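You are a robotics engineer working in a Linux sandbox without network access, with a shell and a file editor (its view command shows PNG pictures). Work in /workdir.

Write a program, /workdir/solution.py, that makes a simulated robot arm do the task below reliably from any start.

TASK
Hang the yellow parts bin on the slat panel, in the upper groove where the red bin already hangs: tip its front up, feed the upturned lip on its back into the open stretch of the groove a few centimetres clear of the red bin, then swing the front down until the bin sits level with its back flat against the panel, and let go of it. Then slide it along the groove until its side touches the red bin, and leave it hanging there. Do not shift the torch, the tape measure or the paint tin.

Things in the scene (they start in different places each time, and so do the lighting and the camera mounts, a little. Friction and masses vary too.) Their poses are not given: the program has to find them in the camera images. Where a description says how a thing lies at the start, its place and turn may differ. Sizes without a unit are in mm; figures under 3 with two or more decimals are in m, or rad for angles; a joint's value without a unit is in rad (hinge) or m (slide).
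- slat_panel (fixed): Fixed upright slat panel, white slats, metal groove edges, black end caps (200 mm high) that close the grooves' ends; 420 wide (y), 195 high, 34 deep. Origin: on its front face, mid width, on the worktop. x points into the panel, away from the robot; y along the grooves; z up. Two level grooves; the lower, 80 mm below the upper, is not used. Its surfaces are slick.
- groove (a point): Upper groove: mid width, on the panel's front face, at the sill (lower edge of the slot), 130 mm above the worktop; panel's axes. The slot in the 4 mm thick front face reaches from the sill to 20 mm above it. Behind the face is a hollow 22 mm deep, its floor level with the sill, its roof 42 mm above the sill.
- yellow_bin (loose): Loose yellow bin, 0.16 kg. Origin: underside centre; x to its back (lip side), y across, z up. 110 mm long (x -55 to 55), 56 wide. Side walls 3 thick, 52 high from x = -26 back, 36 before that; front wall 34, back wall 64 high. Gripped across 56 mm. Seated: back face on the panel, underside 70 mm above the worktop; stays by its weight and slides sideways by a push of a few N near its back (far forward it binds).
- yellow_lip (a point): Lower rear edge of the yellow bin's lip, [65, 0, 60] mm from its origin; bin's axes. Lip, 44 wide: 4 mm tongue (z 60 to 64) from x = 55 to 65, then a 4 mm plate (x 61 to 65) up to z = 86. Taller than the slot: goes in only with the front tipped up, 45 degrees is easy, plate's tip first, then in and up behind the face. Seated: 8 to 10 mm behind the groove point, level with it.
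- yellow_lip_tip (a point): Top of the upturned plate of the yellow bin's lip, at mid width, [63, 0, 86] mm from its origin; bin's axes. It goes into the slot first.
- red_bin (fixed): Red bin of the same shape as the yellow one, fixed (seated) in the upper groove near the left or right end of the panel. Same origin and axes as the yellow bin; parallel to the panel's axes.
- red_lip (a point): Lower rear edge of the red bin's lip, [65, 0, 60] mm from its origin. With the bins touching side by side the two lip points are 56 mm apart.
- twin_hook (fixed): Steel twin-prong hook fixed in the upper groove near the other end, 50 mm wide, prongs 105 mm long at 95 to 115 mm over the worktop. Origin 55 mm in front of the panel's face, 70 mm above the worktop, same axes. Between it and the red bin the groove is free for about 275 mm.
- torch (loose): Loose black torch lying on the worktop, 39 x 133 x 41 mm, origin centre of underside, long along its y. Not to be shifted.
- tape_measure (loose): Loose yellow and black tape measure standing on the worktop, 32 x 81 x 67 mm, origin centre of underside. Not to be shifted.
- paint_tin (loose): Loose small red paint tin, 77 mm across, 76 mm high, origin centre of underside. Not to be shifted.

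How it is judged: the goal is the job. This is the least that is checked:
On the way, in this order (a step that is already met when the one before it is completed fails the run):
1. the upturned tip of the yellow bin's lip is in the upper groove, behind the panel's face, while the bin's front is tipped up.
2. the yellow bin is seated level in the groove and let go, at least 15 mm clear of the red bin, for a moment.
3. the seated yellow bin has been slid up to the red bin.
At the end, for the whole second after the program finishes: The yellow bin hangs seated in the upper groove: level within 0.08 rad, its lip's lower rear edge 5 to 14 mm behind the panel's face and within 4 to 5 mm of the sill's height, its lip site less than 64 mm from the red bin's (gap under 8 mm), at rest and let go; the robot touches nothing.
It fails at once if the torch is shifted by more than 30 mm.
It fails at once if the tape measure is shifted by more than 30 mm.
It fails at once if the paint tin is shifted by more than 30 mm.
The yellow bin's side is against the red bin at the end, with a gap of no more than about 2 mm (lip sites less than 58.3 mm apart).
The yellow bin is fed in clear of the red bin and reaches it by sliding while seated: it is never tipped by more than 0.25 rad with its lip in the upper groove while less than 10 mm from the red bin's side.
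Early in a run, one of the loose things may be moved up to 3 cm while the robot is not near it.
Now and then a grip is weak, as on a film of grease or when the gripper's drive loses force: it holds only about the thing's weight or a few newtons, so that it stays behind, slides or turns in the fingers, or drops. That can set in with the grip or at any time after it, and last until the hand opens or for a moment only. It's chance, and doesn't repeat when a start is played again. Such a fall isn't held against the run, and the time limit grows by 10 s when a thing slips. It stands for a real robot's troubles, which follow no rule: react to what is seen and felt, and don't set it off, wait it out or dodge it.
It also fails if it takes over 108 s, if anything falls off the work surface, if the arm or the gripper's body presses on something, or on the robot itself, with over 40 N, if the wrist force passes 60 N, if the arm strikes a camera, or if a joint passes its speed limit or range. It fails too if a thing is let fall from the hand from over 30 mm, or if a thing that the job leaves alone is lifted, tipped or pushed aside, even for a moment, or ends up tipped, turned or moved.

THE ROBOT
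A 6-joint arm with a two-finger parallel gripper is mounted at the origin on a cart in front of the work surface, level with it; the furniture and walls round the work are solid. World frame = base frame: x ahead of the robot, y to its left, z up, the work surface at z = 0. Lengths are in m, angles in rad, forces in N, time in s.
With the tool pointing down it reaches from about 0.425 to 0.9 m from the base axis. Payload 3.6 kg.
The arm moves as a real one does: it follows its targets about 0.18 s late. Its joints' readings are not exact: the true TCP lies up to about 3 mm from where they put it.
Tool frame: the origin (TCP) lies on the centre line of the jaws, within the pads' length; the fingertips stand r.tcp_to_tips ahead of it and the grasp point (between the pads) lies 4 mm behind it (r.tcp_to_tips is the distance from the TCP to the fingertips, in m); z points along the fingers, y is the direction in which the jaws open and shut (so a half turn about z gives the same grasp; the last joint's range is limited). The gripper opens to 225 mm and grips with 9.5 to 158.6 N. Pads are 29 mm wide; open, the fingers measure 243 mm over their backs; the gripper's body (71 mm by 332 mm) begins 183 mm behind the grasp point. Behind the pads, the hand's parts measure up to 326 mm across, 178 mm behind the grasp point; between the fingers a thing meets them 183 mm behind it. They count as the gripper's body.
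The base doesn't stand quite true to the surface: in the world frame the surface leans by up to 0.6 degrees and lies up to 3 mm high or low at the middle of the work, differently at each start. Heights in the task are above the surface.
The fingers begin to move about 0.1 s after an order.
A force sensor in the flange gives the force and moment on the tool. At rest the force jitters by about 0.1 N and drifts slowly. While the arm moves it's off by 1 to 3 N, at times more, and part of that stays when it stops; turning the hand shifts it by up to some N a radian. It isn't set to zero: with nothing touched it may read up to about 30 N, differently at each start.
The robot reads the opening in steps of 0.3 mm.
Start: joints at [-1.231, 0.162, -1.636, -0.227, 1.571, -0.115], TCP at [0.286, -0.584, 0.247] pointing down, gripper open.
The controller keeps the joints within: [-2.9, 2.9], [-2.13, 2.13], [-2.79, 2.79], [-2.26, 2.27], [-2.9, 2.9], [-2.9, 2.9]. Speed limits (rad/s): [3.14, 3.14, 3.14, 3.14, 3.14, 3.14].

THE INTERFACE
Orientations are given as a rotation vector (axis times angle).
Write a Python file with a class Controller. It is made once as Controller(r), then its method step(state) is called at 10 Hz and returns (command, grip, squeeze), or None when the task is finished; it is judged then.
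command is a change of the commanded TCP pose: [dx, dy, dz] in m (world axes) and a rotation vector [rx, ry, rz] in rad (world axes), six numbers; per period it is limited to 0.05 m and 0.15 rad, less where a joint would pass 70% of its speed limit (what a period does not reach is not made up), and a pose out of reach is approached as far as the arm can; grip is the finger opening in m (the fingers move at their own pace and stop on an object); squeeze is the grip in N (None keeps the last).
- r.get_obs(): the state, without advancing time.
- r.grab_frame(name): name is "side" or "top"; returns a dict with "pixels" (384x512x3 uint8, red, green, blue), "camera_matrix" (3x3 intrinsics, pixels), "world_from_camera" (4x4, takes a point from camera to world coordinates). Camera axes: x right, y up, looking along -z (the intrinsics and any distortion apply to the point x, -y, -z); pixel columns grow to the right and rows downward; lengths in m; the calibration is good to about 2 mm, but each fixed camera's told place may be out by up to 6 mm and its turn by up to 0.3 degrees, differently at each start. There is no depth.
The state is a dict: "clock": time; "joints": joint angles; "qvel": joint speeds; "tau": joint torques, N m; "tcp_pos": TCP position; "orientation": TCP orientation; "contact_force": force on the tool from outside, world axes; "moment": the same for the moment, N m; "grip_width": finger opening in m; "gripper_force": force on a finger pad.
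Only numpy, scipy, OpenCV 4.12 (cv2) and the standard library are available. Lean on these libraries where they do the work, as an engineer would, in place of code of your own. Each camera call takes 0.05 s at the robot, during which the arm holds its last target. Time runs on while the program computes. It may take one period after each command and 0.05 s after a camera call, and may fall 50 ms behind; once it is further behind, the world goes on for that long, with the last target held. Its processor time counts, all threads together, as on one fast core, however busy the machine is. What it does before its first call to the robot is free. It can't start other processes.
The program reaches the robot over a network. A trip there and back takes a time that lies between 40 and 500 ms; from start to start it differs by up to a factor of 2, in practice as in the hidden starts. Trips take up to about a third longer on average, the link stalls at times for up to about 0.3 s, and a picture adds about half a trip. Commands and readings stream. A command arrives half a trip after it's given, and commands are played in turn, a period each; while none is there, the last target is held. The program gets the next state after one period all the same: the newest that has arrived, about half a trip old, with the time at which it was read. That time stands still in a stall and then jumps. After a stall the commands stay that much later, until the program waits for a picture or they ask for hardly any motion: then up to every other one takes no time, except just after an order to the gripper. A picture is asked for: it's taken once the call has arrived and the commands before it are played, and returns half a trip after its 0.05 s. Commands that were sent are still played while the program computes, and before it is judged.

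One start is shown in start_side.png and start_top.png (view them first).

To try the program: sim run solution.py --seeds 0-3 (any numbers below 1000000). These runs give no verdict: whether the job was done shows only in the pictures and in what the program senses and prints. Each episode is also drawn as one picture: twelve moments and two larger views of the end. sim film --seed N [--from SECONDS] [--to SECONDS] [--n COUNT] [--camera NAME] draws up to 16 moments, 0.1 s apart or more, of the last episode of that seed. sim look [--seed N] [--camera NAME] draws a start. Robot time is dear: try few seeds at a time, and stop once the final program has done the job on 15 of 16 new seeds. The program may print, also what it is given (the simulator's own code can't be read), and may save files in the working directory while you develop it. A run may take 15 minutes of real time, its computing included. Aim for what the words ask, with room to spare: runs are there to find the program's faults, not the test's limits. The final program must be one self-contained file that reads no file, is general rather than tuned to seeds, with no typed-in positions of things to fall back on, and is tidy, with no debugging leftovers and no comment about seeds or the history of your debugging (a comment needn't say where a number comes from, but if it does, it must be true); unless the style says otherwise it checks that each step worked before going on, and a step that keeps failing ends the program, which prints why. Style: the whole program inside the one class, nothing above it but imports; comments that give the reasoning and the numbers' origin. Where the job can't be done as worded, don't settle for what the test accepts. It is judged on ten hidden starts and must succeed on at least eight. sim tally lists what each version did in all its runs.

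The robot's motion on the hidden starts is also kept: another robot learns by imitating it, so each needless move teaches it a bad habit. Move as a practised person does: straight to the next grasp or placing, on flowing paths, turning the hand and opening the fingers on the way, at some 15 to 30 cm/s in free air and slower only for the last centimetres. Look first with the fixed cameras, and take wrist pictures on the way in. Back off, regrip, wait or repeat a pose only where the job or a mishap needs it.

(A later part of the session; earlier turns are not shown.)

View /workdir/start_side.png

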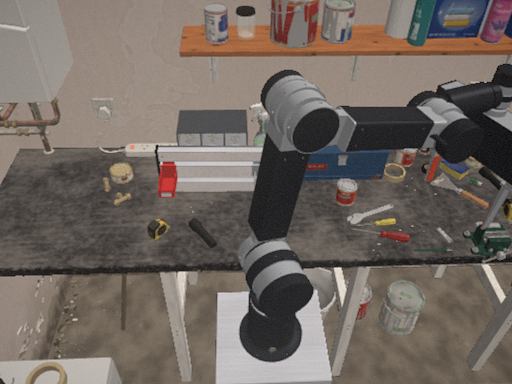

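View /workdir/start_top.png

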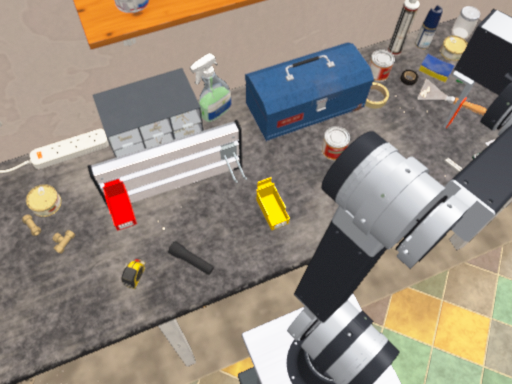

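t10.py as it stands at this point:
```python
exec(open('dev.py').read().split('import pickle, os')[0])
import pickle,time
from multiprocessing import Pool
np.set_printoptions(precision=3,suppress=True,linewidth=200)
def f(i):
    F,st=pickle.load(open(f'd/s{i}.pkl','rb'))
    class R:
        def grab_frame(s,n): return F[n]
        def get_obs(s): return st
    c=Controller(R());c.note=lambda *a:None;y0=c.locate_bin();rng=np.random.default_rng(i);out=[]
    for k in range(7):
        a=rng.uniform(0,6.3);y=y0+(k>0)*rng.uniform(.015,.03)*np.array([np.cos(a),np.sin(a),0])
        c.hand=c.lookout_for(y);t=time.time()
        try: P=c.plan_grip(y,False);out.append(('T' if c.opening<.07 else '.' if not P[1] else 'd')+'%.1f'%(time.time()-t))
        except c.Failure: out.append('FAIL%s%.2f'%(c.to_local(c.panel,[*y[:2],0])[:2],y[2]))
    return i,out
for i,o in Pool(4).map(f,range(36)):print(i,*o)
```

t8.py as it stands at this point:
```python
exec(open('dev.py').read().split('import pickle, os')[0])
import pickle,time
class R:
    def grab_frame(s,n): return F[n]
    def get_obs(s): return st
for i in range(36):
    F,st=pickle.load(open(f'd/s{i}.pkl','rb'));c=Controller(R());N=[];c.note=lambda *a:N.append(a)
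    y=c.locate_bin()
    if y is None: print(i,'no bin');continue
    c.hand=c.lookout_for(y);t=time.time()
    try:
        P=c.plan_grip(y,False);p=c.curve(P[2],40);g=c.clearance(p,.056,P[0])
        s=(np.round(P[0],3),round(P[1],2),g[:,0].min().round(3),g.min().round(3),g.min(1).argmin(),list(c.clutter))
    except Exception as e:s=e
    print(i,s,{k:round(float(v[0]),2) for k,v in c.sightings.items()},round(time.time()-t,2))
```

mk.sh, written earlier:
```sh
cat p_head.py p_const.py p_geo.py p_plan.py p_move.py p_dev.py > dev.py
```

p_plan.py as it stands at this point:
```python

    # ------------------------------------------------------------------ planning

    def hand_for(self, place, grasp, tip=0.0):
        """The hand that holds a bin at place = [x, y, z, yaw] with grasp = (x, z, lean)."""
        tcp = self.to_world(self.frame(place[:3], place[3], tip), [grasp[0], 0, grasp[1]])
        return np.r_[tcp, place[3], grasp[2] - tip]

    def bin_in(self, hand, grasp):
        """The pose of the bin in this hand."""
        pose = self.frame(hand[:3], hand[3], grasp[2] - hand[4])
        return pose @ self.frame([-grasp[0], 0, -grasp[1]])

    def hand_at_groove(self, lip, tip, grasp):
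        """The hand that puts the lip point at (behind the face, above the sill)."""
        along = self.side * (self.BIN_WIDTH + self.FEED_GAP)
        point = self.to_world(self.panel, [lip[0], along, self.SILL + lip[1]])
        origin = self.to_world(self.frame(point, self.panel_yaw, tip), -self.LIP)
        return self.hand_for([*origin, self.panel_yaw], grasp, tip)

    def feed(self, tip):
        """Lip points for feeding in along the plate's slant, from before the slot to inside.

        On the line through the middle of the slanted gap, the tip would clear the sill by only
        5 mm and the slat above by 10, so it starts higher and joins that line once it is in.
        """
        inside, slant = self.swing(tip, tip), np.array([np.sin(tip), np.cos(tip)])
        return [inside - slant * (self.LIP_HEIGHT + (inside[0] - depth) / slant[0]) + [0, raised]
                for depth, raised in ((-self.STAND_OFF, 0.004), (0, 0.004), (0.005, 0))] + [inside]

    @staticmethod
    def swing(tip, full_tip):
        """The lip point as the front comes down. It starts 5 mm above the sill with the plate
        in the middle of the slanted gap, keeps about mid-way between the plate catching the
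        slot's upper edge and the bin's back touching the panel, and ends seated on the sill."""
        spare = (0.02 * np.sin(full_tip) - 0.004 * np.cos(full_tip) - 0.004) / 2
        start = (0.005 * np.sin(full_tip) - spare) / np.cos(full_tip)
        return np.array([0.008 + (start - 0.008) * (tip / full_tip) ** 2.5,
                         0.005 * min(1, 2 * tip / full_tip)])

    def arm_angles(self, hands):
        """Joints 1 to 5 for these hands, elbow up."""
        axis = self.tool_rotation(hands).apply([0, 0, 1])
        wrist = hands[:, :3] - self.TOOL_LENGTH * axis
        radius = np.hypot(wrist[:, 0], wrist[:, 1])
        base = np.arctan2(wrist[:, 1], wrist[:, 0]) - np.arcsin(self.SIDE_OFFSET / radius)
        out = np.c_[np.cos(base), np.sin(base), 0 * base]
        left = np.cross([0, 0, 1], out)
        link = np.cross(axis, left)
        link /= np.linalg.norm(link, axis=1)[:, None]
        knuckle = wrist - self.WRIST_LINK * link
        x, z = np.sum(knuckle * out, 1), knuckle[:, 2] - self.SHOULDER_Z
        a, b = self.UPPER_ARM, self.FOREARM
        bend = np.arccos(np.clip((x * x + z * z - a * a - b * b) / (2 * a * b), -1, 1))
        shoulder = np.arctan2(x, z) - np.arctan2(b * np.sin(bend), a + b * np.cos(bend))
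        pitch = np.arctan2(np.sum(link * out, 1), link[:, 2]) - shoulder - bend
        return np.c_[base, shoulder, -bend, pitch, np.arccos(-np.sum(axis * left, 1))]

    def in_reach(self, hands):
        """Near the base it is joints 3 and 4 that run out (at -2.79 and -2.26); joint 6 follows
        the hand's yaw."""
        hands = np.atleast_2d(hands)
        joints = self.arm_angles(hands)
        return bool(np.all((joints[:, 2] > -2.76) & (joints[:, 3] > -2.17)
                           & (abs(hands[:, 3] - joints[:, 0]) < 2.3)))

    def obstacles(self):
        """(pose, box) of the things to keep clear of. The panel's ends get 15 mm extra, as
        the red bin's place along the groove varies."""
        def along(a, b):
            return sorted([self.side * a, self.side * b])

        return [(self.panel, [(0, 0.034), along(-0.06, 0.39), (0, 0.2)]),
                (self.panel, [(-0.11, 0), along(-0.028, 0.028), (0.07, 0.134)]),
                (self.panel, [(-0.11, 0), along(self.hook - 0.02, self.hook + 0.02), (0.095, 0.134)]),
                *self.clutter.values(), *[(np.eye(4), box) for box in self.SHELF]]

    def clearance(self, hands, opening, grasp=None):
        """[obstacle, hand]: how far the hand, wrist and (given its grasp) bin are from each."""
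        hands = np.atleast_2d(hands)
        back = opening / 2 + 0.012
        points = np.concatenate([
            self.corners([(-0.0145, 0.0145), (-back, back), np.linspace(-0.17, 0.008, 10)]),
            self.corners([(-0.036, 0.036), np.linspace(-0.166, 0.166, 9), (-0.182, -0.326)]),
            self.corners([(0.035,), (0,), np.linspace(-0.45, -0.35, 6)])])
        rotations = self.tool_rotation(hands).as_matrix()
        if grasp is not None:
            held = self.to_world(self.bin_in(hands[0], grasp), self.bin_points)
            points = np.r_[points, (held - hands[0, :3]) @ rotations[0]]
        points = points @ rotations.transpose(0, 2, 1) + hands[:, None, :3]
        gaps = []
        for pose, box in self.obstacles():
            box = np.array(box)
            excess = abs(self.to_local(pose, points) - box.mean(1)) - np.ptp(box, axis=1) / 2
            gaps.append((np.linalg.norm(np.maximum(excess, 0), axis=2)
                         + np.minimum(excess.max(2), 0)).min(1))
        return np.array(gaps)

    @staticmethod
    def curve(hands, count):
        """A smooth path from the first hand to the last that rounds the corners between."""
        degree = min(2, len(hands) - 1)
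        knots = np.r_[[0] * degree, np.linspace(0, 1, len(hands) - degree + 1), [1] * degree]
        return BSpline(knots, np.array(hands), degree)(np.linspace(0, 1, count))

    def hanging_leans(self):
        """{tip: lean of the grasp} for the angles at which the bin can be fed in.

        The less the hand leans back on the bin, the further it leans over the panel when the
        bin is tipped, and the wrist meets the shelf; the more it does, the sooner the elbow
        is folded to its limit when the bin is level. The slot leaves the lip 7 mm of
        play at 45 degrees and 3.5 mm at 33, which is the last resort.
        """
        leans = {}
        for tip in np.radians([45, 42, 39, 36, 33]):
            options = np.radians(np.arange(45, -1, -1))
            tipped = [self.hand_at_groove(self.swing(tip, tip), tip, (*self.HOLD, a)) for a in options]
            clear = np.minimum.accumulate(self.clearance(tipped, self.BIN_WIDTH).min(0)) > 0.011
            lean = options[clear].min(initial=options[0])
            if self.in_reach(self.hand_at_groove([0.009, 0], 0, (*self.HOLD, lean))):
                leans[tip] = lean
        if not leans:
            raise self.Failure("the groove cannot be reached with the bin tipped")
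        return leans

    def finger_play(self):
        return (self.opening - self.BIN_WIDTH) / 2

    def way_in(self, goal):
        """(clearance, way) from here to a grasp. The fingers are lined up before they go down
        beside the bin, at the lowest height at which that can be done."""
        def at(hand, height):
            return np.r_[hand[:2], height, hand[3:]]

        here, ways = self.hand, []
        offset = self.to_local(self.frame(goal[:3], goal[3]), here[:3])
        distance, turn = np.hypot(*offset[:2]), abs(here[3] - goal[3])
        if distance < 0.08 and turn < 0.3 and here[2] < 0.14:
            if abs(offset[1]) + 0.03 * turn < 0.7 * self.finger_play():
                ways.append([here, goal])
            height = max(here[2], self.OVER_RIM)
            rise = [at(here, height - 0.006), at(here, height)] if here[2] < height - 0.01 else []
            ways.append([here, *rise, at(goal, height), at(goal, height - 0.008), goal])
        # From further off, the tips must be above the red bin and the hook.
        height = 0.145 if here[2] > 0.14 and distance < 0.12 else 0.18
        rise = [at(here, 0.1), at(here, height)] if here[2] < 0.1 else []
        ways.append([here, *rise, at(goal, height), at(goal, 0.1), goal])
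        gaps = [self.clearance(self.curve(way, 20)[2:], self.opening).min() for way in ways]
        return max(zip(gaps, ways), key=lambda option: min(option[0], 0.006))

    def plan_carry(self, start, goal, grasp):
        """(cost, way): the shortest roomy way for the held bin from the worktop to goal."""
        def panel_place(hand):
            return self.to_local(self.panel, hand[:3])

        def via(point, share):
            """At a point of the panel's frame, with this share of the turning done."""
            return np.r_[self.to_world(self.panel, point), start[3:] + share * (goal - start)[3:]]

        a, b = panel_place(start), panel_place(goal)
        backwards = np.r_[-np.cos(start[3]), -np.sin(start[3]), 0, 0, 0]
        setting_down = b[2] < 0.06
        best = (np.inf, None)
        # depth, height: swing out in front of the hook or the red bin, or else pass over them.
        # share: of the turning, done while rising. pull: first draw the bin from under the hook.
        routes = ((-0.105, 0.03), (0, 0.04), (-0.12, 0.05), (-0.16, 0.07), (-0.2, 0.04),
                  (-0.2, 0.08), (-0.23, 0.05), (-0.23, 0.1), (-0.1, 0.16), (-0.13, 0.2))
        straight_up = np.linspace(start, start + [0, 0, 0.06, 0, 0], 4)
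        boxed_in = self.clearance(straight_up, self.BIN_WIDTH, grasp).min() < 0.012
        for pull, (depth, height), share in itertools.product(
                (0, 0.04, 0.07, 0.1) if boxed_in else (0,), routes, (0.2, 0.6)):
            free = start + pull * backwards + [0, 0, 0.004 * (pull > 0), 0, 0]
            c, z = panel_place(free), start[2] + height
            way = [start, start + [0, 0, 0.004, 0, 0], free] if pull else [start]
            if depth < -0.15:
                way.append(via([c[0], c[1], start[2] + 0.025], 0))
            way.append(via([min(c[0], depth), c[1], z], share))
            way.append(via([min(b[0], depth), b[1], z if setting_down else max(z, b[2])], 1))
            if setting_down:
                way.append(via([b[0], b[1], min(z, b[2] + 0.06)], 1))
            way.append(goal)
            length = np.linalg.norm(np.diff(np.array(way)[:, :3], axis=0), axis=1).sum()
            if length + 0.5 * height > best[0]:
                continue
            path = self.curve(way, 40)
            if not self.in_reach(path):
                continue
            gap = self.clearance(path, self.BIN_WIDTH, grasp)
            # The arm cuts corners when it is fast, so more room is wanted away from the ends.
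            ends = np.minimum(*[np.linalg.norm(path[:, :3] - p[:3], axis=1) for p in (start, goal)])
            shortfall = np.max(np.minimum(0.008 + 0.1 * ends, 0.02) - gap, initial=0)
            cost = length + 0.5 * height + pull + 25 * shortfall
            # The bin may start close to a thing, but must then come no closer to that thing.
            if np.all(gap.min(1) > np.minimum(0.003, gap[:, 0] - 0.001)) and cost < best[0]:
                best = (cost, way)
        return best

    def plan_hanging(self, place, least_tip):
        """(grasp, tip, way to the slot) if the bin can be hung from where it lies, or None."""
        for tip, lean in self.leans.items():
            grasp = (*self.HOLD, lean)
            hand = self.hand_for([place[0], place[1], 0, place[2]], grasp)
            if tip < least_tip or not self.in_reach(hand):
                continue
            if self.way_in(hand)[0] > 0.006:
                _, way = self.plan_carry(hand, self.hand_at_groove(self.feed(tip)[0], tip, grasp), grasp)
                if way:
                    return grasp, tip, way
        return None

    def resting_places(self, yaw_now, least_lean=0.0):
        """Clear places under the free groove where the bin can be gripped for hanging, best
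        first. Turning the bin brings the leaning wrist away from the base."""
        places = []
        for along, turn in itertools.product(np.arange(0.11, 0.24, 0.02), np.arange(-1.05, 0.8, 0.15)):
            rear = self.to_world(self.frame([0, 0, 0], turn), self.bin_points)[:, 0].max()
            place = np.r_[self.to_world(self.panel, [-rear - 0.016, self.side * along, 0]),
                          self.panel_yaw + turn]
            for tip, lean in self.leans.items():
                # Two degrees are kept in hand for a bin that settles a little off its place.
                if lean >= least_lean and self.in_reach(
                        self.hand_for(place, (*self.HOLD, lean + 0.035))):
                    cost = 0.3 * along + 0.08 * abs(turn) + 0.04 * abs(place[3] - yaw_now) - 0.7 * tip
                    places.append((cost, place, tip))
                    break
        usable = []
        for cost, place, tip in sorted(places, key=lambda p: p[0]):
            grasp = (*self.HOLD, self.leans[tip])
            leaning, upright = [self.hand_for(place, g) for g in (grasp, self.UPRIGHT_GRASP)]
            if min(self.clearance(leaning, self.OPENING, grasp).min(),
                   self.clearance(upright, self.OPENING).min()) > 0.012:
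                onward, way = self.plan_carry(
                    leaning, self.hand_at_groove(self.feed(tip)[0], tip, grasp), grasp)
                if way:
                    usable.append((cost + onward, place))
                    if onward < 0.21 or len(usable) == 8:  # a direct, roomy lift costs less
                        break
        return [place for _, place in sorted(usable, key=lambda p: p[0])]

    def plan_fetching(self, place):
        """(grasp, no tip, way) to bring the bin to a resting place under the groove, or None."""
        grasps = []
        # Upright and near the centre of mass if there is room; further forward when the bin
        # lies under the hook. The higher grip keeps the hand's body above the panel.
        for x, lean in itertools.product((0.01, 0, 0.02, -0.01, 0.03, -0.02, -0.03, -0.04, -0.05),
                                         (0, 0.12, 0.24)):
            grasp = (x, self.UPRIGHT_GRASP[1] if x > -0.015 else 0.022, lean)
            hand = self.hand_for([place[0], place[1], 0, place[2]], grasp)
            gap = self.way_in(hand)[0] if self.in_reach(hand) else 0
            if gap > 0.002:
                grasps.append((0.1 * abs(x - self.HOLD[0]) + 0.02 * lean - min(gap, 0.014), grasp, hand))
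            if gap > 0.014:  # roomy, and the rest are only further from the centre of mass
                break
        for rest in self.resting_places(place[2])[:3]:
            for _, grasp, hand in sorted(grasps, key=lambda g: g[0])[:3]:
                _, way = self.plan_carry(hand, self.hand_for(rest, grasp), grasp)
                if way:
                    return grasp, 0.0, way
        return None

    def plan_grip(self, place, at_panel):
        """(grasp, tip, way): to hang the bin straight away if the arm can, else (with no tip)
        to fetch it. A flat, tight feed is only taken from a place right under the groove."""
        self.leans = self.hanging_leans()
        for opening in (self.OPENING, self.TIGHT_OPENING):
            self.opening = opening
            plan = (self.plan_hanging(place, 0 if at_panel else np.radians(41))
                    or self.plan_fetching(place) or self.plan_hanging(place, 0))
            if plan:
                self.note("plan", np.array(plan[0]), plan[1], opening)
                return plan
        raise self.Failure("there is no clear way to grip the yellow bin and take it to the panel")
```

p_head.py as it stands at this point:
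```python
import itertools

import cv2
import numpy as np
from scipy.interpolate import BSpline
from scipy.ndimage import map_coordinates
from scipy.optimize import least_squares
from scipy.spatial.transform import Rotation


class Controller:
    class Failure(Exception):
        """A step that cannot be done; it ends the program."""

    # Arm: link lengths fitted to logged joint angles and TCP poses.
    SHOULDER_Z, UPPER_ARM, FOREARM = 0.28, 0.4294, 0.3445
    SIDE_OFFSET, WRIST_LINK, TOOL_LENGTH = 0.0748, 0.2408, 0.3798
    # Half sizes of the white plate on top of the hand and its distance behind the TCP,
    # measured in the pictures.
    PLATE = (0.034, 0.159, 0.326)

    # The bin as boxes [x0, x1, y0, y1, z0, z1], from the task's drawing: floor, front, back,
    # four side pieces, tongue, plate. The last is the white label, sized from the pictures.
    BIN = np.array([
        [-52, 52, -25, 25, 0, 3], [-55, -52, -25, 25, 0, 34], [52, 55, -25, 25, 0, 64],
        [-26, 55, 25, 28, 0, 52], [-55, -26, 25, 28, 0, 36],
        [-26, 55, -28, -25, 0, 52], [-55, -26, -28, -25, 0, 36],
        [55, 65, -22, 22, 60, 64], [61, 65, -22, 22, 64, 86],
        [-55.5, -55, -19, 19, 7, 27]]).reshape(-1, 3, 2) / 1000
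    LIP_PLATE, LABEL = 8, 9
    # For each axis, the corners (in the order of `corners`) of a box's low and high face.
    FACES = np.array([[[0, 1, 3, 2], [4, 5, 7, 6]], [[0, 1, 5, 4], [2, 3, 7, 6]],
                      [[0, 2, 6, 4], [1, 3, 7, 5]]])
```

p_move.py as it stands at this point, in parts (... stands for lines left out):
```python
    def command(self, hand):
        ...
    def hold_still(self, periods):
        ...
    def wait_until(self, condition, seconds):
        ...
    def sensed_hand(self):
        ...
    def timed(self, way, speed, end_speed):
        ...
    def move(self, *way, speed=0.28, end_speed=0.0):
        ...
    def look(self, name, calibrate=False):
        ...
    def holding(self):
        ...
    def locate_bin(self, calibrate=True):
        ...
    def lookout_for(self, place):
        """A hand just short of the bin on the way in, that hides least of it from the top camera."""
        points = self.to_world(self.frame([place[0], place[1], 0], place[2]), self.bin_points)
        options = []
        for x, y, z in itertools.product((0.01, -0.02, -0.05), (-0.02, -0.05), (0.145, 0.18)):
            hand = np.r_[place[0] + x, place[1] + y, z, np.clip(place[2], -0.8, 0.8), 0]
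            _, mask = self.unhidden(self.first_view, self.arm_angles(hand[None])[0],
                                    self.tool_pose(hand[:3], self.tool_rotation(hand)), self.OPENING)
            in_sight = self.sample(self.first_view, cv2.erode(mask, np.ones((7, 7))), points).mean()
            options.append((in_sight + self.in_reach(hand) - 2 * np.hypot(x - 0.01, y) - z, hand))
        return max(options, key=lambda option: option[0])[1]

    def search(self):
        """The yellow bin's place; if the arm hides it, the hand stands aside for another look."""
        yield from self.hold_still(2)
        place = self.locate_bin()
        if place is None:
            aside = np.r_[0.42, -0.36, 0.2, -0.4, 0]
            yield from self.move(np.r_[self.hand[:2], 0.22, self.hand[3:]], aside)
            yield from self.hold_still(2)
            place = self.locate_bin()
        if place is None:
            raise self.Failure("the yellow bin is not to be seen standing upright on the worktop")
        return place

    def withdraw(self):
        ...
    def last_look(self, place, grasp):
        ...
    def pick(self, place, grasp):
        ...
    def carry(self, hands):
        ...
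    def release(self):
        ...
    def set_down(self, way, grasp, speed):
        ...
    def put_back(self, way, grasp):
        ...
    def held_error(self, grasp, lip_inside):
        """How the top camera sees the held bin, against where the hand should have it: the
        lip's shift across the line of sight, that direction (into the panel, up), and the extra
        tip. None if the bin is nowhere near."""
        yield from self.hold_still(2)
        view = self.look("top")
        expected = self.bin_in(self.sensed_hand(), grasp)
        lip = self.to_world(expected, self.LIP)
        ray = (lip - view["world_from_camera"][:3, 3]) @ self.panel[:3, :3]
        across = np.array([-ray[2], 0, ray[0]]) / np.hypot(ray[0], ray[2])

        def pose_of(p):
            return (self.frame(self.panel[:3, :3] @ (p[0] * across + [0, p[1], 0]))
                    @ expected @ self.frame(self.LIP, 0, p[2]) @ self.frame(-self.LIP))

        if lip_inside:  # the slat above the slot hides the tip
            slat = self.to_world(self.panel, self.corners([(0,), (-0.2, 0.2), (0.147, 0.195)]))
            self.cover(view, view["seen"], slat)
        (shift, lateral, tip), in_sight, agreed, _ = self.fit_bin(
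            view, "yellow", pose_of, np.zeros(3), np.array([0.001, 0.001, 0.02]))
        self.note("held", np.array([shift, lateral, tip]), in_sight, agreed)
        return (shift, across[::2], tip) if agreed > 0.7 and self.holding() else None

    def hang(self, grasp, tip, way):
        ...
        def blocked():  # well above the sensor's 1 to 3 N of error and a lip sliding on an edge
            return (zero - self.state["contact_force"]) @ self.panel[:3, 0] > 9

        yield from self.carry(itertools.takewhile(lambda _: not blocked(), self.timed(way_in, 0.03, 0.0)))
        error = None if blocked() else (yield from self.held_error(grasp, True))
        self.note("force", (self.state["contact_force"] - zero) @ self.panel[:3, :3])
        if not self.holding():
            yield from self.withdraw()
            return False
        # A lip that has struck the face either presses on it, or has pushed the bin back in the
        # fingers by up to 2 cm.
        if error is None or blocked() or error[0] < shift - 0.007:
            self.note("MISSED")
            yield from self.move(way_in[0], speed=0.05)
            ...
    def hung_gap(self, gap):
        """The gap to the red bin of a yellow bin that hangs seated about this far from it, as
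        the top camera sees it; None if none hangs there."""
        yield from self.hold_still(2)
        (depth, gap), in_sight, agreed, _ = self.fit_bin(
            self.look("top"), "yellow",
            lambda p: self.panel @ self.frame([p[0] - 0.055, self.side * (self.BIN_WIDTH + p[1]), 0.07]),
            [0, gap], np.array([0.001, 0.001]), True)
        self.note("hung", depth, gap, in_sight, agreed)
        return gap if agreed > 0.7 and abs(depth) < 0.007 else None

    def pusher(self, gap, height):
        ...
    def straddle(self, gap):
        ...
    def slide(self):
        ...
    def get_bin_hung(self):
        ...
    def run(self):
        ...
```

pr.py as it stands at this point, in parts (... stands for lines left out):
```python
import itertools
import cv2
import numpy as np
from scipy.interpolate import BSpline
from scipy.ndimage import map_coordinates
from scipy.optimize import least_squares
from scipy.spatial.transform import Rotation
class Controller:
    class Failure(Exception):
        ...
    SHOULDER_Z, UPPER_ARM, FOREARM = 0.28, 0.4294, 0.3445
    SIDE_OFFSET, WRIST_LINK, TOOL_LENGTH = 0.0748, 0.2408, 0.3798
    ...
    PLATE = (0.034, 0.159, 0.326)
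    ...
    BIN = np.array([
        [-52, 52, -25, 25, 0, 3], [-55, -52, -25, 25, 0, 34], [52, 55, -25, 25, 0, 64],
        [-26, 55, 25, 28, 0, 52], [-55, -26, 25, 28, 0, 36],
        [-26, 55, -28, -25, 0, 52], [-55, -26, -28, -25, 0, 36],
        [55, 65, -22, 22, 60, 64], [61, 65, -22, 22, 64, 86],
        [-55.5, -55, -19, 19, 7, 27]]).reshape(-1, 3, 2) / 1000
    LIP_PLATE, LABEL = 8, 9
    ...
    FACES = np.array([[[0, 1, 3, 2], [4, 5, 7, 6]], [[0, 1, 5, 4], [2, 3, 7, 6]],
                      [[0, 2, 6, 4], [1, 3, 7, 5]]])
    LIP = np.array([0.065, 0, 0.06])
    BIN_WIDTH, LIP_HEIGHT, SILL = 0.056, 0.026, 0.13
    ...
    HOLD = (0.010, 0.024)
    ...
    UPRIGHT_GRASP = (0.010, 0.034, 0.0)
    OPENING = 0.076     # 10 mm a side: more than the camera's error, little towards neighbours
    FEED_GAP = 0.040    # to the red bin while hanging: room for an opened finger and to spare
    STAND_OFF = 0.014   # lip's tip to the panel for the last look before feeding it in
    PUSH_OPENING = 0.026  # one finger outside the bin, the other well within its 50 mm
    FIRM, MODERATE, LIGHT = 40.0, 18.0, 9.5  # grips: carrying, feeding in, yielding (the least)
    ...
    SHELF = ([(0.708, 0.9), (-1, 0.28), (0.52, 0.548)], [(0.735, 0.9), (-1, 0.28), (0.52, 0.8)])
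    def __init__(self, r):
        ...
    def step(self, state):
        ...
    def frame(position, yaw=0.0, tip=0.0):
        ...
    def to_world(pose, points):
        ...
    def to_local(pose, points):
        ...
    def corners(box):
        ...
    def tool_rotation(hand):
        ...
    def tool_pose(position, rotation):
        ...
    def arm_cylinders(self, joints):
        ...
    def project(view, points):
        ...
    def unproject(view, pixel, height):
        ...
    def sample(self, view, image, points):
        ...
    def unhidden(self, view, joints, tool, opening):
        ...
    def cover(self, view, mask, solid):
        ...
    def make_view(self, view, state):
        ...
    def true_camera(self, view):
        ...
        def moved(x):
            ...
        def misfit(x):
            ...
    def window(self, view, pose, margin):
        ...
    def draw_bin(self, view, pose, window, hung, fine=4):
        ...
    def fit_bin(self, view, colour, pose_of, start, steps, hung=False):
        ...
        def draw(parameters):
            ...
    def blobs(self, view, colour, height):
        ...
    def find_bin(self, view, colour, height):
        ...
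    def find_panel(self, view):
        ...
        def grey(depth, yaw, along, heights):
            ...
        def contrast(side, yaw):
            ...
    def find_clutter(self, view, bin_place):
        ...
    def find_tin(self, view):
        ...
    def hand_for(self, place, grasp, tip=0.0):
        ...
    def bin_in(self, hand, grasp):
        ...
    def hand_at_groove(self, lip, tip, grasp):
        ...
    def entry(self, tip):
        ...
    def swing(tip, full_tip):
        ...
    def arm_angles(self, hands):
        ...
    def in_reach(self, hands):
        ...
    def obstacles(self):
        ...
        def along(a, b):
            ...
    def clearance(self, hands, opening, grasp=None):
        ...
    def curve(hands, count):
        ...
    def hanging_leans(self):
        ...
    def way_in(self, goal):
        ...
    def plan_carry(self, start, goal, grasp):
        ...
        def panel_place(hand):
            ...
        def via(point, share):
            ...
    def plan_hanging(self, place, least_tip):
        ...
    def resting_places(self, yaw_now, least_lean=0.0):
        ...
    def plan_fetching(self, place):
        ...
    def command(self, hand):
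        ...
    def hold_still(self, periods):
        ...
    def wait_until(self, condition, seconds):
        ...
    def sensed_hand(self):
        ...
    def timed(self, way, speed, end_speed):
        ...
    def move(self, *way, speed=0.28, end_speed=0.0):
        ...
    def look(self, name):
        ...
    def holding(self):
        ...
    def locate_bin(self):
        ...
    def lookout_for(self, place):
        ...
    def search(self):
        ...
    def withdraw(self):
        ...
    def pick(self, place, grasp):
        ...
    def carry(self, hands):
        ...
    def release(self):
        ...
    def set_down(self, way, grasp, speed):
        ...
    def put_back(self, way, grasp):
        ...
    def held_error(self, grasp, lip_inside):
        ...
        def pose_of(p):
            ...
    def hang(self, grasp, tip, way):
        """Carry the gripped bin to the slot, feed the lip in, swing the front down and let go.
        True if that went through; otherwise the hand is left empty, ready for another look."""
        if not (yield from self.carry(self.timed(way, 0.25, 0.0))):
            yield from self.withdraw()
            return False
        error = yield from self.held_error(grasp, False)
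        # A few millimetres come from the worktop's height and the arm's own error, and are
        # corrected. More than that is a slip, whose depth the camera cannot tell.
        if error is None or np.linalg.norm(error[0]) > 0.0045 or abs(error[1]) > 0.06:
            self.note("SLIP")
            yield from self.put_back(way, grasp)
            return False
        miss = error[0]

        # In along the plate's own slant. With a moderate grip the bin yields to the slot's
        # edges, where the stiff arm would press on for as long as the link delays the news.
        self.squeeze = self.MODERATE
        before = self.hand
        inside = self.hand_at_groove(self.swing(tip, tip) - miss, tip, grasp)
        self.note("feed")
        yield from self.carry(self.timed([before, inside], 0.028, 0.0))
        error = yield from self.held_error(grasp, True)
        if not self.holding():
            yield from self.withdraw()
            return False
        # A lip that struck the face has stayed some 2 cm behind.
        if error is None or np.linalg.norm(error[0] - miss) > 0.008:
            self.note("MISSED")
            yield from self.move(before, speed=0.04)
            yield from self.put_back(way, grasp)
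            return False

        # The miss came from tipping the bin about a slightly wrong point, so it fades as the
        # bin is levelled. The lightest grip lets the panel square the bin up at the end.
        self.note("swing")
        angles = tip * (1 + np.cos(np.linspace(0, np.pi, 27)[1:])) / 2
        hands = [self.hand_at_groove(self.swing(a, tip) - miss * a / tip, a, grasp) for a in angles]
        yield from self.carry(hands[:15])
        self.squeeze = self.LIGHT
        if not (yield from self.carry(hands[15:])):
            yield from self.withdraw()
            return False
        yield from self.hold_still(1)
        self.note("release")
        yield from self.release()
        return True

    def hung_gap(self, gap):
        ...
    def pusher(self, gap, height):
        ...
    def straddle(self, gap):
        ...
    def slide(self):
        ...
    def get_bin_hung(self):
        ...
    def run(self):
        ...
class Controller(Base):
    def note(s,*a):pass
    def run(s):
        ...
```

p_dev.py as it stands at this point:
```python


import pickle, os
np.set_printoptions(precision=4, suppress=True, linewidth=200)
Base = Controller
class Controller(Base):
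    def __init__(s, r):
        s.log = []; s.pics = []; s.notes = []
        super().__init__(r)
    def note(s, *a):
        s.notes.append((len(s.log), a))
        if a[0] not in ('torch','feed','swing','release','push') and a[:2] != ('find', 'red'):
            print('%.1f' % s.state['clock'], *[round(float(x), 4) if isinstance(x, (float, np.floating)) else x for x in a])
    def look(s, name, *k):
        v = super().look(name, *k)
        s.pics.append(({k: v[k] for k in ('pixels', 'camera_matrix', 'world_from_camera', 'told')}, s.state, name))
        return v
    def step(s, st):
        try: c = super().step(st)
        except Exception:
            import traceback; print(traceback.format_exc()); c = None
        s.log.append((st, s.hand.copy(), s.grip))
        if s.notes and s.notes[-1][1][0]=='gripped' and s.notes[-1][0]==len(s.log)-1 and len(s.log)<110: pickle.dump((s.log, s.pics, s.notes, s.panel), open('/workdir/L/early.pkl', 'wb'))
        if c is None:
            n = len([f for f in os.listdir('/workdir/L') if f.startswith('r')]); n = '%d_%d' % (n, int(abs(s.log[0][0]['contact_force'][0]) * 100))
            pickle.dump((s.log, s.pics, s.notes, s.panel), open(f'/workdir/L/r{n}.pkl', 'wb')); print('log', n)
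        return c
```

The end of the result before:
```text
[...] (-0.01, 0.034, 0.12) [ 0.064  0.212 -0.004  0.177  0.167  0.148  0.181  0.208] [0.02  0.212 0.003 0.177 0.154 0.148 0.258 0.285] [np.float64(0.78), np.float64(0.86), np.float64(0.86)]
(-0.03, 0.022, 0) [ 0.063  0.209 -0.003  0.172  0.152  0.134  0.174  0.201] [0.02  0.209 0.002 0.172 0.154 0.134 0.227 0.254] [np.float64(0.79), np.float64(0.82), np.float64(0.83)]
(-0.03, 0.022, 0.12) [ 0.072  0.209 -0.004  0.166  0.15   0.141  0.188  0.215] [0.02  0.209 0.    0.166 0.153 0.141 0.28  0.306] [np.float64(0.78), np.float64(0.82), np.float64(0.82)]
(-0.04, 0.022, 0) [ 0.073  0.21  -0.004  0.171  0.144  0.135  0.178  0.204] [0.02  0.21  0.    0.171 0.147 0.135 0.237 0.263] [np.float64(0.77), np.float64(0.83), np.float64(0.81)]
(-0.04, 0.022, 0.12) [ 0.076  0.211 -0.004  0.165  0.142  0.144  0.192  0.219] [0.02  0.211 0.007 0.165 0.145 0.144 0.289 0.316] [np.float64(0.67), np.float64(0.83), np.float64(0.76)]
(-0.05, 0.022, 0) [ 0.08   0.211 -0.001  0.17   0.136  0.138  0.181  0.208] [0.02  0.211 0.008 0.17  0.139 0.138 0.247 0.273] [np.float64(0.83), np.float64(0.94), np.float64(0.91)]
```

```bash
cd /workdir; python3 - <<'E'
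def sub(f,a,b):
    s=open(f).read(); assert s.count(a)==1,(f,a,s.count(a)); open(f,'w').write(s.replace(a,b))
sub('p_plan.py','''            gap = self.way_in(hand)[0] if self.in_reach(hand) else 0
            if gap > 0.002:
''','''            gap = self.way_in(hand)[0] if self.in_reach(hand) else -np.inf
            # The fingers are reckoned 3 mm thicker than they are; the last resort uses that up.
            if gap > (0.002 if self.opening == self.OPENING else -0.002):
''')
E
sh mk.sh; OMP_NUM_THREADS=1 python3 t10.py | grep -E "T|FAIL"
```

```text
6 .0.6 .0.6 T1.2 .0.5 .0.5 T1.2 T1.2
30 T0.4 .0.2 .0.2 .0.2 .0.2 .0.2 FAIL[-0.086 -0.275]0.43
```

```bash
cd /workdir; python3 - <<'E'
def sub(f,a,b):
    s=open(f).read(); assert s.count(a)==1,(f,a,s.count(a)); open(f,'w').write(s.replace(a,b))
sub('p_head.py','''class Controller:
''','''class Controller:
    """Hangs the yellow bin in the slat panel's upper groove and slides it up to the red one.

    The bins are found by drawing their shape and matching it to the cameras' pictures. The
    yellow one is gripped across its width, carried to the slot with its front tipped up, fed in
    along the slant of its lip, swung level and let go. One finger then pushes it along.

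    Tipping the bin leans the wrist towards the shelf above the panel, so the hand must grip it
    leaning the other way, towards the base. Where the bin lies too near the base for the arm to
    do that, it is first fetched to the panel with an upright hand and gripped again there.

    Terms: a hand is [x, y, z, yaw, lean] of the TCP, with lean > 0 when the wrist is drawn back
    from the bin's lip. A grasp is (x, z, lean) of the hand in the bin's frame. A way is a list
    of hands whose corners are rounded. The job is a generator that yields one command a period.
    """

''')
E
sh mk.sh; cat > fin.py <<'E'
import re
s=''.join(open(f).read() for f in 'p_head.py p_const.py p_geo.py p_plan.py p_move.py'.split())
s=re.sub(r'^ *self\.note\(.*\n','',s,flags=re.M)
s=s.replace('(shift, lateral, tip), in_sight, agreed, _ =','(shift, _, tip), _, agreed, _ =').replace('(depth, gap), in_sight, agreed, _ =','(depth, gap), _, agreed, _ =')
open('solution.py','w').write(s.rstrip()+'\n')
E
python3 fin.py; python3 -m py_compile solution.py; grep -n note solution.py; python3 -m pyflakes solution.py; awk 'length>100{print FILENAME":"NR": "$0}' p_head.py p_const.py p_geo.py p_plan.py p_move.py; python3 -c "
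exec(open('solution.py').read())
c=Controller(None)
import numpy as np
h=np.array([.5,0,0,0,.3]);print(c.tool_rotation(h).apply([0,0,-1]))"
```

```text
solution.py:597:9: local variable 'a' is assigned to but never used
p_geo.py:204:         lines = self.to_world(view["tool"], edge[:, None, :3] + edge[:, None, 3:] * offsets[:, None])
p_geo.py:331:             for _, yaw, shift in [best, *sorted(t for t in tries if np.cos(t[1] - best[1]) < -0.8)[:1]]:
p_geo.py:332:                 shift = np.add(shift, [wide[1].start - tight[1].start, wide[0].start - tight[0].start])
p_geo.py:367:         eye = self.to_local(self.frame([red[0], red[1], 0.1], yaw), view["world_from_camera"][:3, 3])
p_geo.py:374:             turn, shift = np.polyfit(side * stretch, np.mean(offsets, 0) * (depth - eye[0]) / eye[2], 1)
p_geo.py:377:         self.panel = self.frame(self.to_world(self.frame([red[0], red[1], 0], yaw), [depth, 0, 0]), yaw)
p_geo.py:405:         x, y = np.meshgrid(np.arange(0.24, 0.62, 0.004), np.arange(-0.15, 0.45, 0.004), indexing="ij")
p_geo.py:430:         x, y = np.meshgrid(np.arange(0.36, 0.78, 0.004), np.arange(-0.48, -0.04, 0.004), indexing="ij")
p_plan.py:515:                 (self.panel, [(-0.11, 0), along(self.hook - 0.02, self.hook + 0.02), (0.095, 0.134)]),
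p_plan.py:557:             tipped = [self.hand_at_groove(self.swing(tip, tip), tip, (*self.HOLD, a)) for a in options]
p_plan.py:646:                 _, way = self.plan_carry(hand, self.hand_at_groove(self.feed(tip)[0], tip, grasp), grasp)
p_plan.py:655:         for along, turn in itertools.product(np.arange(0.11, 0.24, 0.02), np.arange(-1.05, 0.8, 0.15)):
p_plan.py:663:                     cost = 0.3 * along + 0.08 * abs(turn) + 0.04 * abs(place[3] - yaw_now) - 0.7 * tip
p_plan.py:692:                 grasps.append((0.1 * abs(x - self.HOLD[0]) + 0.02 * lean - min(gap, 0.014), grasp, hand))
p_move.py:737:         rotation = Rotation.from_rotvec(self.state["orientation"]) * Rotation.from_rotvec([np.pi, 0, 0])
p_move.py:753:         speeds = np.sqrt(np.min(limit ** 2 + 2 * acceleration * abs(distance[:, None] - distance), 1))
p_move.py:781:         self.first_view = {**(self.first_view or view), "world_from_camera": view["world_from_camera"]}
p_move.py:803:         """A hand just short of the bin on the way in, that hides least of it from the top camera."""
p_move.py:809:                                     self.tool_pose(hand[:3], self.tool_rotation(hand)), self.OPENING)
p_move.py:949:         way_in = [self.hand] + [self.hand_at_groove(lip - miss, tip, grasp) for lip in self.feed(tip)[1:]]
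p_move.py:956:         yield from self.carry(itertools.takewhile(lambda _: not blocked(), self.timed(way_in, 0.03, 0.0)))
p_move.py:991:             lambda p: self.panel @ self.frame([p[0] - 0.055, self.side * (self.BIN_WIDTH + p[1]), 0.07]),
p_move.py:1073:             yield from self.move(np.r_[(self.hand[:2] + 2 * lookout[:2]) / 3, 0.19, lookout[3:]], lookout)
[-2.95520207e-01  1.22464680e-16  9.55336489e-01]
```

```bash
cd /workdir; python3 - <<'E'
def sub(f,a,b):
    s=open(f).read(); assert s.count(a)==1,(f,a,s.count(a)); open(f,'w').write(s.replace(a,b))
g='p_geo.py'
sub(g,'''self.to_world(view["tool"], edge[:, None, :3] + edge[:, None, 3:] * offsets[:, None])''','''self.to_world(view["tool"],
                              edge[:, None, :3] + edge[:, None, 3:] * offsets[:, None])''')
sub(g,'''            fits = []
            for _, yaw, shift in [best, *sorted(t for t in tries if np.cos(t[1] - best[1]) < -0.8)[:1]]:
                shift = np.add(shift, [wide[1].start - tight[1].start, wide[0].start - tight[0].start])
                x, y, _ = self.unproject(view, self.project(view, place) + shift, height)
''','''            opposite = sorted(t for t in tries if np.cos(t[1] - best[1]) < -0.8)[:1]
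            origin = self.project(view, place) + [wide[i].start - tight[i].start for i in (1, 0)]
            fits = []
            for _, yaw, shift in [best, *opposite]:
                x, y, _ = self.unproject(view, origin + shift, height)
''')
sub(g,'''self.to_local(self.frame([red[0], red[1], 0.1], yaw), view["world_from_camera"][:3, 3])''','''self.to_local(self.frame([*red[:2], 0.1], yaw), view["world_from_camera"][:3, 3])''')
sub(g,'''            turn, shift = np.polyfit(side * stretch, np.mean(offsets, 0) * (depth - eye[0]) / eye[2], 1)
''','''            further = np.mean(offsets, 0) * (depth - eye[0]) / eye[2]
            turn, shift = np.polyfit(side * stretch, further, 1)
''')
sub(g,'''        self.panel = self.frame(self.to_world(self.frame([red[0], red[1], 0], yaw), [depth, 0, 0]), yaw)
''','''        self.panel = self.frame([*red[:2], 0], yaw) @ self.frame([depth, 0, 0])
''')
sub(g,'''np.meshgrid(np.arange(0.24, 0.62, 0.004), np.arange(-0.15, 0.45, 0.004), indexing="ij")''','''np.mgrid[0.24:0.62:0.004, -0.15:0.45:0.004]''')
sub(g,'''np.meshgrid(np.arange(0.36, 0.78, 0.004), np.arange(-0.48, -0.04, 0.004), indexing="ij")''','''np.mgrid[0.36:0.78:0.004, -0.48:-0.04:0.004]''')
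p='p_plan.py'
sub(p,'''        return [(self.panel, [(0, 0.034)''','''        prongs = along(self.hook - 0.02, self.hook + 0.02)
        return [(self.panel, [(0, 0.034)''')
sub(p,'''[(-0.11, 0), along(self.hook - 0.02, self.hook + 0.02), (0.095''','''[(-0.11, 0), prongs, (0.095''')
sub(p,'''            tipped = [self.hand_at_groove(self.swing(tip, tip), tip, (*self.HOLD, a)) for a in options]
''','''            lip = self.swing(tip, tip)
            tipped = [self.hand_at_groove(lip, tip, (*self.HOLD, a)) for a in options]
''')
sub(p,'''                _, way = self.plan_carry(hand, self.hand_at_groove(self.feed(tip)[0], tip, grasp), grasp)
''','''                _, way = self.plan_carry(
                    hand, self.hand_at_groove(self.feed(tip)[0], tip, grasp), grasp)
''')
sub(p,'''itertools.product(np.arange(0.11, 0.24, 0.02), np.arange(-1.05, 0.8, 0.15)):''','''itertools.product(np.arange(0.11, 0.24, 0.02),
                                             np.arange(-1.05, 0.8, 0.15)):''')
sub(p,'''                    cost = 0.3 * along + 0.08 * abs(turn) + 0.04 * abs(place[3] - yaw_now) - 0.7 * tip
''','''                    # Best: near the feeding place, little turning, and a steep, roomy feed.
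                    cost = (0.3 * along + 0.08 * abs(turn) + 0.04 * abs(place[3] - yaw_now)
                            - 0.7 * tip)
''')
sub(p,'''                grasps.append((0.1 * abs(x - self.HOLD[0]) + 0.02 * lean - min(gap, 0.014), grasp, hand))
''','''                cost = 0.1 * abs(x - self.HOLD[0]) + 0.02 * lean - min(gap, 0.014)
                grasps.append((cost, grasp, hand))
''')
sub(p,'''        a, b = panel_place(start), panel_place(goal)
''','''        b = panel_place(goal)
''')
m='p_move.py'
sub(m,'''        rotation = Rotation.from_rotvec(self.state["orientation"]) * Rotation.from_rotvec([np.pi, 0, 0])
        yaw, pitch, _ = rotation.as_euler("ZYX")
''','''        yaw, pitch, _ = Rotation.from_rotvec(self.state["orientation"]).as_euler("ZYX")
''')
sub(m,'''        speeds = np.sqrt(np.min(limit ** 2 + 2 * acceleration * abs(distance[:, None] - distance), 1))
''','''        apart = abs(distance[:, None] - distance)
        speeds = np.sqrt(np.min(limit ** 2 + 2 * acceleration * apart, 1))
''')
sub(m,'''{**(self.first_view or view), "world_from_camera": view["world_from_camera"]}''','''{**(self.first_view or view),
                           "world_from_camera": view["world_from_camera"]}''')
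sub(m,'''"""A hand just short of the bin on the way in, that hides least of it from the top camera."""''','''"""A hand on the way in, just short of the bin, that hides it least from the top camera."""''')
sub(m,'''            _, mask = self.unhidden(self.first_view, self.arm_angles(hand[None])[0],
                                    self.tool_pose(hand[:3], self.tool_rotation(hand)), self.OPENING)
''','''            tool = self.tool_pose(hand[:3], self.tool_rotation(hand))
            joints = self.arm_angles(hand[None])[0]
            _, mask = self.unhidden(self.first_view, joints, tool, self.OPENING)
''')
sub(m,'''        way_in = [self.hand] + [self.hand_at_groove(lip - miss, tip, grasp) for lip in self.feed(tip)[1:]]
''','''        before = self.hand
        feed = [self.hand_at_groove(lip - miss, tip, grasp) for lip in self.feed(tip)[1:]]
''')
sub(m,'''        yield from self.carry(itertools.takewhile(lambda _: not blocked(), self.timed(way_in, 0.03, 0.0)))
''','''        hands = self.timed([before, *feed], 0.03, 0.0)
        yield from self.carry(itertools.takewhile(lambda _: not blocked(), hands))
''')
sub(m,'self.move(way_in[0], speed=0.05)','self.move(before, speed=0.05)')
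sub(m,'''        yield from self.hold_still(2)
        (depth, gap), in_sight, agreed, _ = self.fit_bin(
            self.look("top"), "yellow",
            lambda p: self.panel @ self.frame([p[0] - 0.055, self.side * (self.BIN_WIDTH + p[1]), 0.07]),
            [0, gap], np.array([0.001, 0.001]), True)
''','''        def pose_of(p):
            along = self.side * (self.BIN_WIDTH + p[1])
            return self.panel @ self.frame([p[0] - 0.055, along, 0.07])

        yield from self.hold_still(2)
        (depth, gap), in_sight, agreed, _ = self.fit_bin(
            self.look("top"), "yellow", pose_of, [0, gap], np.array([0.001, 0.001]), True)
''')
sub(m,'''            yield from self.move(np.r_[(self.hand[:2] + 2 * lookout[:2]) / 3, 0.19, lookout[3:]], lookout)
''','''            high_on_the_way = np.r_[(self.hand[:2] + 2 * lookout[:2]) / 3, 0.19, lookout[3:]]
            yield from self.move(high_on_the_way, lookout)
''')
E
sh mk.sh; python3 fin.py; python3 -m pyflakes solution.py; awk 'length>100' solution.py; python3 -c "
exec(open('solution.py').read())
c=Controller(None)
for h in ([.5,0,0,0.4,.3],[.5,0,0,-1.4,-.3],[.5,0,0,2.4,0]):
  c.state={'tcp_pos':h[:3],'orientation':c.tool_rotation(np.array(h)).as_rotvec()};print(c.sensed_hand())"; python3 t8.py | head -8; sim run solution.py --seeds 100-103
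```

```text
[0.5 0.  0.  0.4 0.3]
[ 0.5  0.   0.  -1.4 -0.3]
[ 5.00000000e-01  0.00000000e+00  0.00000000e+00  2.40000000e+00
 -2.22044605e-16]
0 (array([0.01 , 0.034, 0.   ]), 0.0, np.float64(0.038), np.float64(0.016), np.int64(0), ['tape', 'torch', 'tin']) {'tin': 114.44, 'torch': 0.44} 0.12
1 (array([0.01 , 0.034, 0.   ]), 0.0, np.float64(0.076), np.float64(0.016), np.int64(0), ['tape', 'torch', 'tin']) {'tin': 132.34, 'torch': 0.54} 0.12
2 (array([0.01 , 0.034, 0.   ]), 0.0, np.float64(0.093), np.float64(0.016), np.int64(0), ['tape', 'torch', 'tin']) {'tin': 135.9, 'torch': 0.48} 0.12
3 (array([0.01 , 0.034, 0.   ]), 0.0, np.float64(0.016), np.float64(0.015), np.int64(4), ['tape', 'torch', 'tin']) {'tin': 114.65, 'torch': 0.45} 0.16
4 (array([0.01 , 0.034, 0.   ]), 0.0, np.float64(0.019), np.float64(0.016), np.int64(0), ['tape', 'torch', 'tin']) {'tin': 121.88, 'torch': 0.49} 0.11
5 (array([0.01 , 0.034, 0.   ]), 0.0, np.float64(0.041), np.float64(0.01), np.int64(4), ['tape', 'torch', 'tin']) {'tin': 128.3, 'torch': 0.46} 0.5
6 (array([-0.05 ,  0.022,  0.   ]), 0.0, np.float64(0.029), np.float64(0.009), np.int64(2), ['tape', 'torch', 'tin']) {'tin': 102.31, 'torch': 0.41} 0.56
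7 (array([0.01 , 0.024, 0.506]), np.float64(0.73), np.float64(0.017), np.float64(0.011), np.int64(1), ['tape', 'torch', 'tin']) {'tin': 134.92, 'torch': 0.42} 0.08
seed 100: ran (31.99 s, 1.43 s of it while the program computed)
  peaks (forces smoothed over 0.04 s; joint_speed as a share of its limit): {'wrist_N': 18.94, 'joint_speed': 0.42}
  printed:
    The yellow bin hangs against the red one.
seed 101: ran (30.37 s, 1.0 s of it while the program computed)
  peaks (forces smoothed over 0.04 s; joint_speed as a share of its limit): {'wrist_N': 8.85, 'joint_speed': 0.42}
  printed:
    The yellow bin hangs against the red one.
seed 102: ran (30.97 s, 1.22 s of it while the program computed)
  peaks (forces smoothed over 0.04 s; joint_speed as a share of its limit): {'wrist_N': 12.28, 'joint_speed': 0.42}
  printed:
    The yellow bin hangs against the red one.
seed 103: stopped at 27.41 s: the arm or the gripper's body pressed on something with over 40 N (arm wrist1 on wall_shelf_c0) (27.41 s, 1.01 s of it while the program computed)
  peaks (forces smoothed over 0.04 s; joint_speed as a share of its limit): {'wrist_N': 20.39, 'joint_speed': 0.43}
seed 100 drawn, picture: /workdir/pics/film_77_100.png
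seed 101 drawn, picture: /workdir/pics/film_77_101.png
seed 102 drawn, picture: /workdir/pics/film_77_102.png
seed 103 drawn, picture: /workdir/pics/film_77_103.png
4 run
```

View /workdir/pics/film_77_103.png

```bash
cd /workdir; python3 - <<'E'
s=open('p_dev.py').read()
a=s.index("        if s.notes and s.notes[-1]");b=s.index("        if c is None:")
s=s[:a]+"        if len(s.log)%10==0 and os.path.exists('/workdir/L/DUMP'): pickle.dump((s.log, s.pics, s.notes, s.panel), open('/workdir/L/early.pkl', 'wb'))\n"+s[b:]
open('p_dev.py','w').write(s)
E
touch L/DUMP; sh mk.sh; sim run dev.py --seeds 103; rm L/DUMP
```

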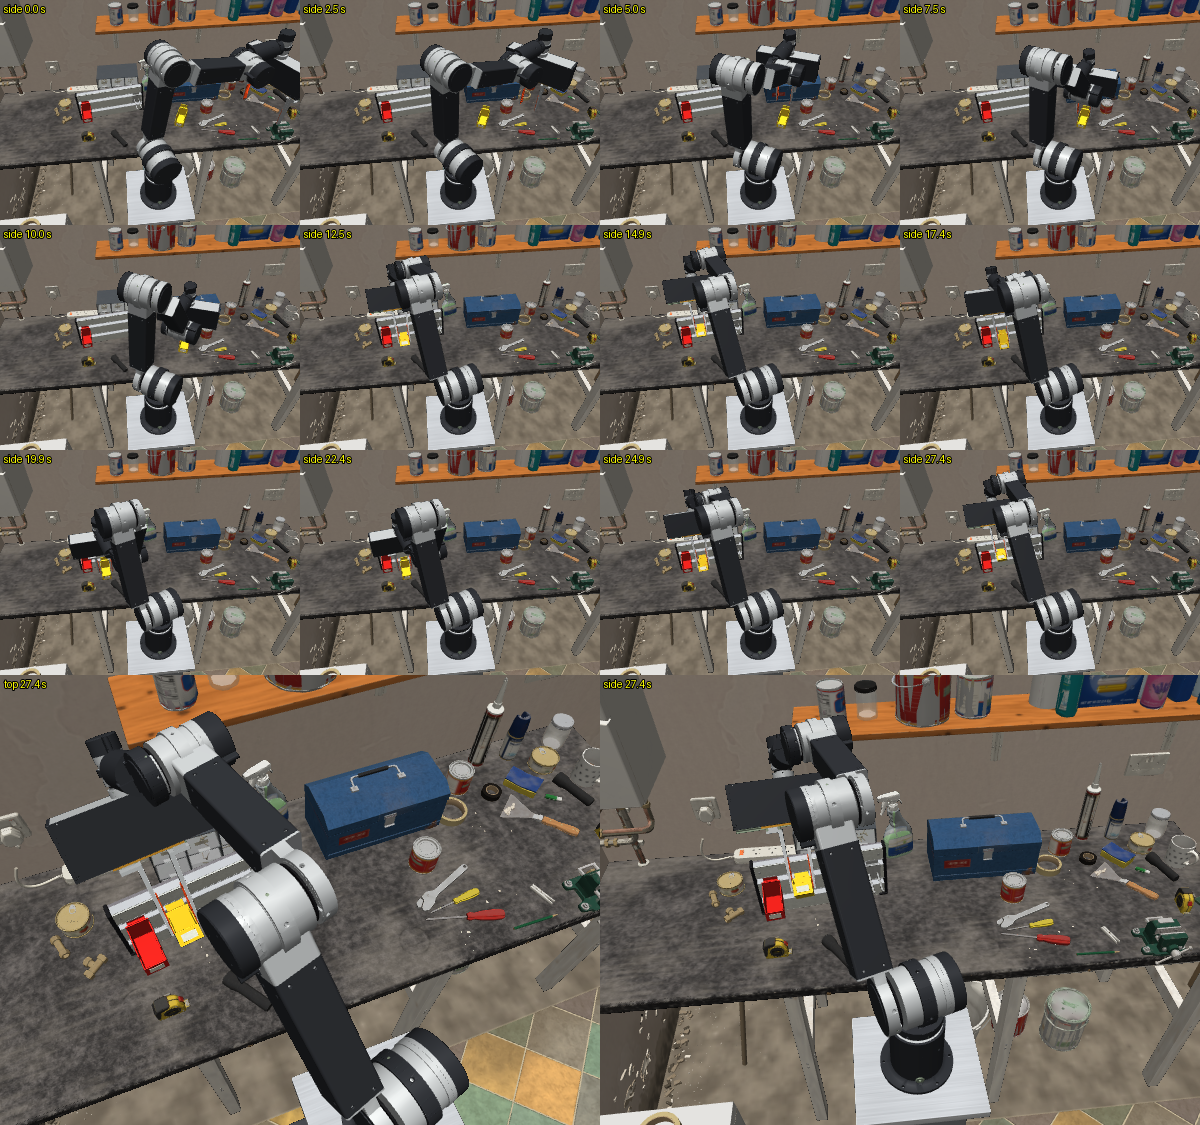

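```text
seed 103: stopped at 26.92 s: the arm or the gripper's body pressed on something with over 40 N (arm wrist1 on wall_shelf_c0) (26.92 s, 0.97 s of it while the program computed)
  peaks (forces smoothed over 0.04 s; joint_speed as a share of its limit): {'wrist_N': 23.49, 'joint_speed': 0.43}
  printed:
    0.3 panel [0.5813 0.3935] 0.1275 -1 0.321
    0.3 find yellow [ 0.492  -0.1951 -0.4381] 0.9552 0.851 [692, 1658]
    1.0 tin 117.7182 0.552 -0.388
    4.0 panel [0.5813 0.3872] 0.1333 -1 0.322
    4.0 find yellow [ 0.4812 -0.2157 -0.4295] 0.9746 0.9365 [300, 1322]
    4.0 plan [0.01   0.024  0.1745] 0.7854 0.076
    6.0 panel [0.5813 0.3872] 0.1333 -1 0.322
    6.0 find yellow [0.4065 0.3591 3.0564] 1.0 0.1835 [626, 632]
    6.6 find yellow [ 0.47   -0.2178 -0.4297] 1.0 0.877 [162, 646]
    6.6 tin 120.5511 0.556 -0.388
    6.6 plan [0.01   0.024  0.1745] 0.7854 0.076
    8.8 gripped 0.056 40.0062
    13.1 held [-0.0065  0.0011  0.039 ] 0.8038 0.8956
    14.5 force [-16.6437   1.793   -0.1332]
    14.5 MISSED
    20.4 panel [0.5898 0.3853] 0.1349 -1 0.323
    20.4 find yellow [0.5258 0.2716 0.2135] 0.7364 0.9247 [391, 959]
    20.4 plan [0.01   0.024  0.1745] 0.7854 0.076
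    22.4 gripped 0.0568 39.053
    25.1 held [ 0.0029 -0.0005 -0.0274] 0.7827 0.893
seed 103 drawn, picture: /workdir/pics/film_78_103.png
1 run
```

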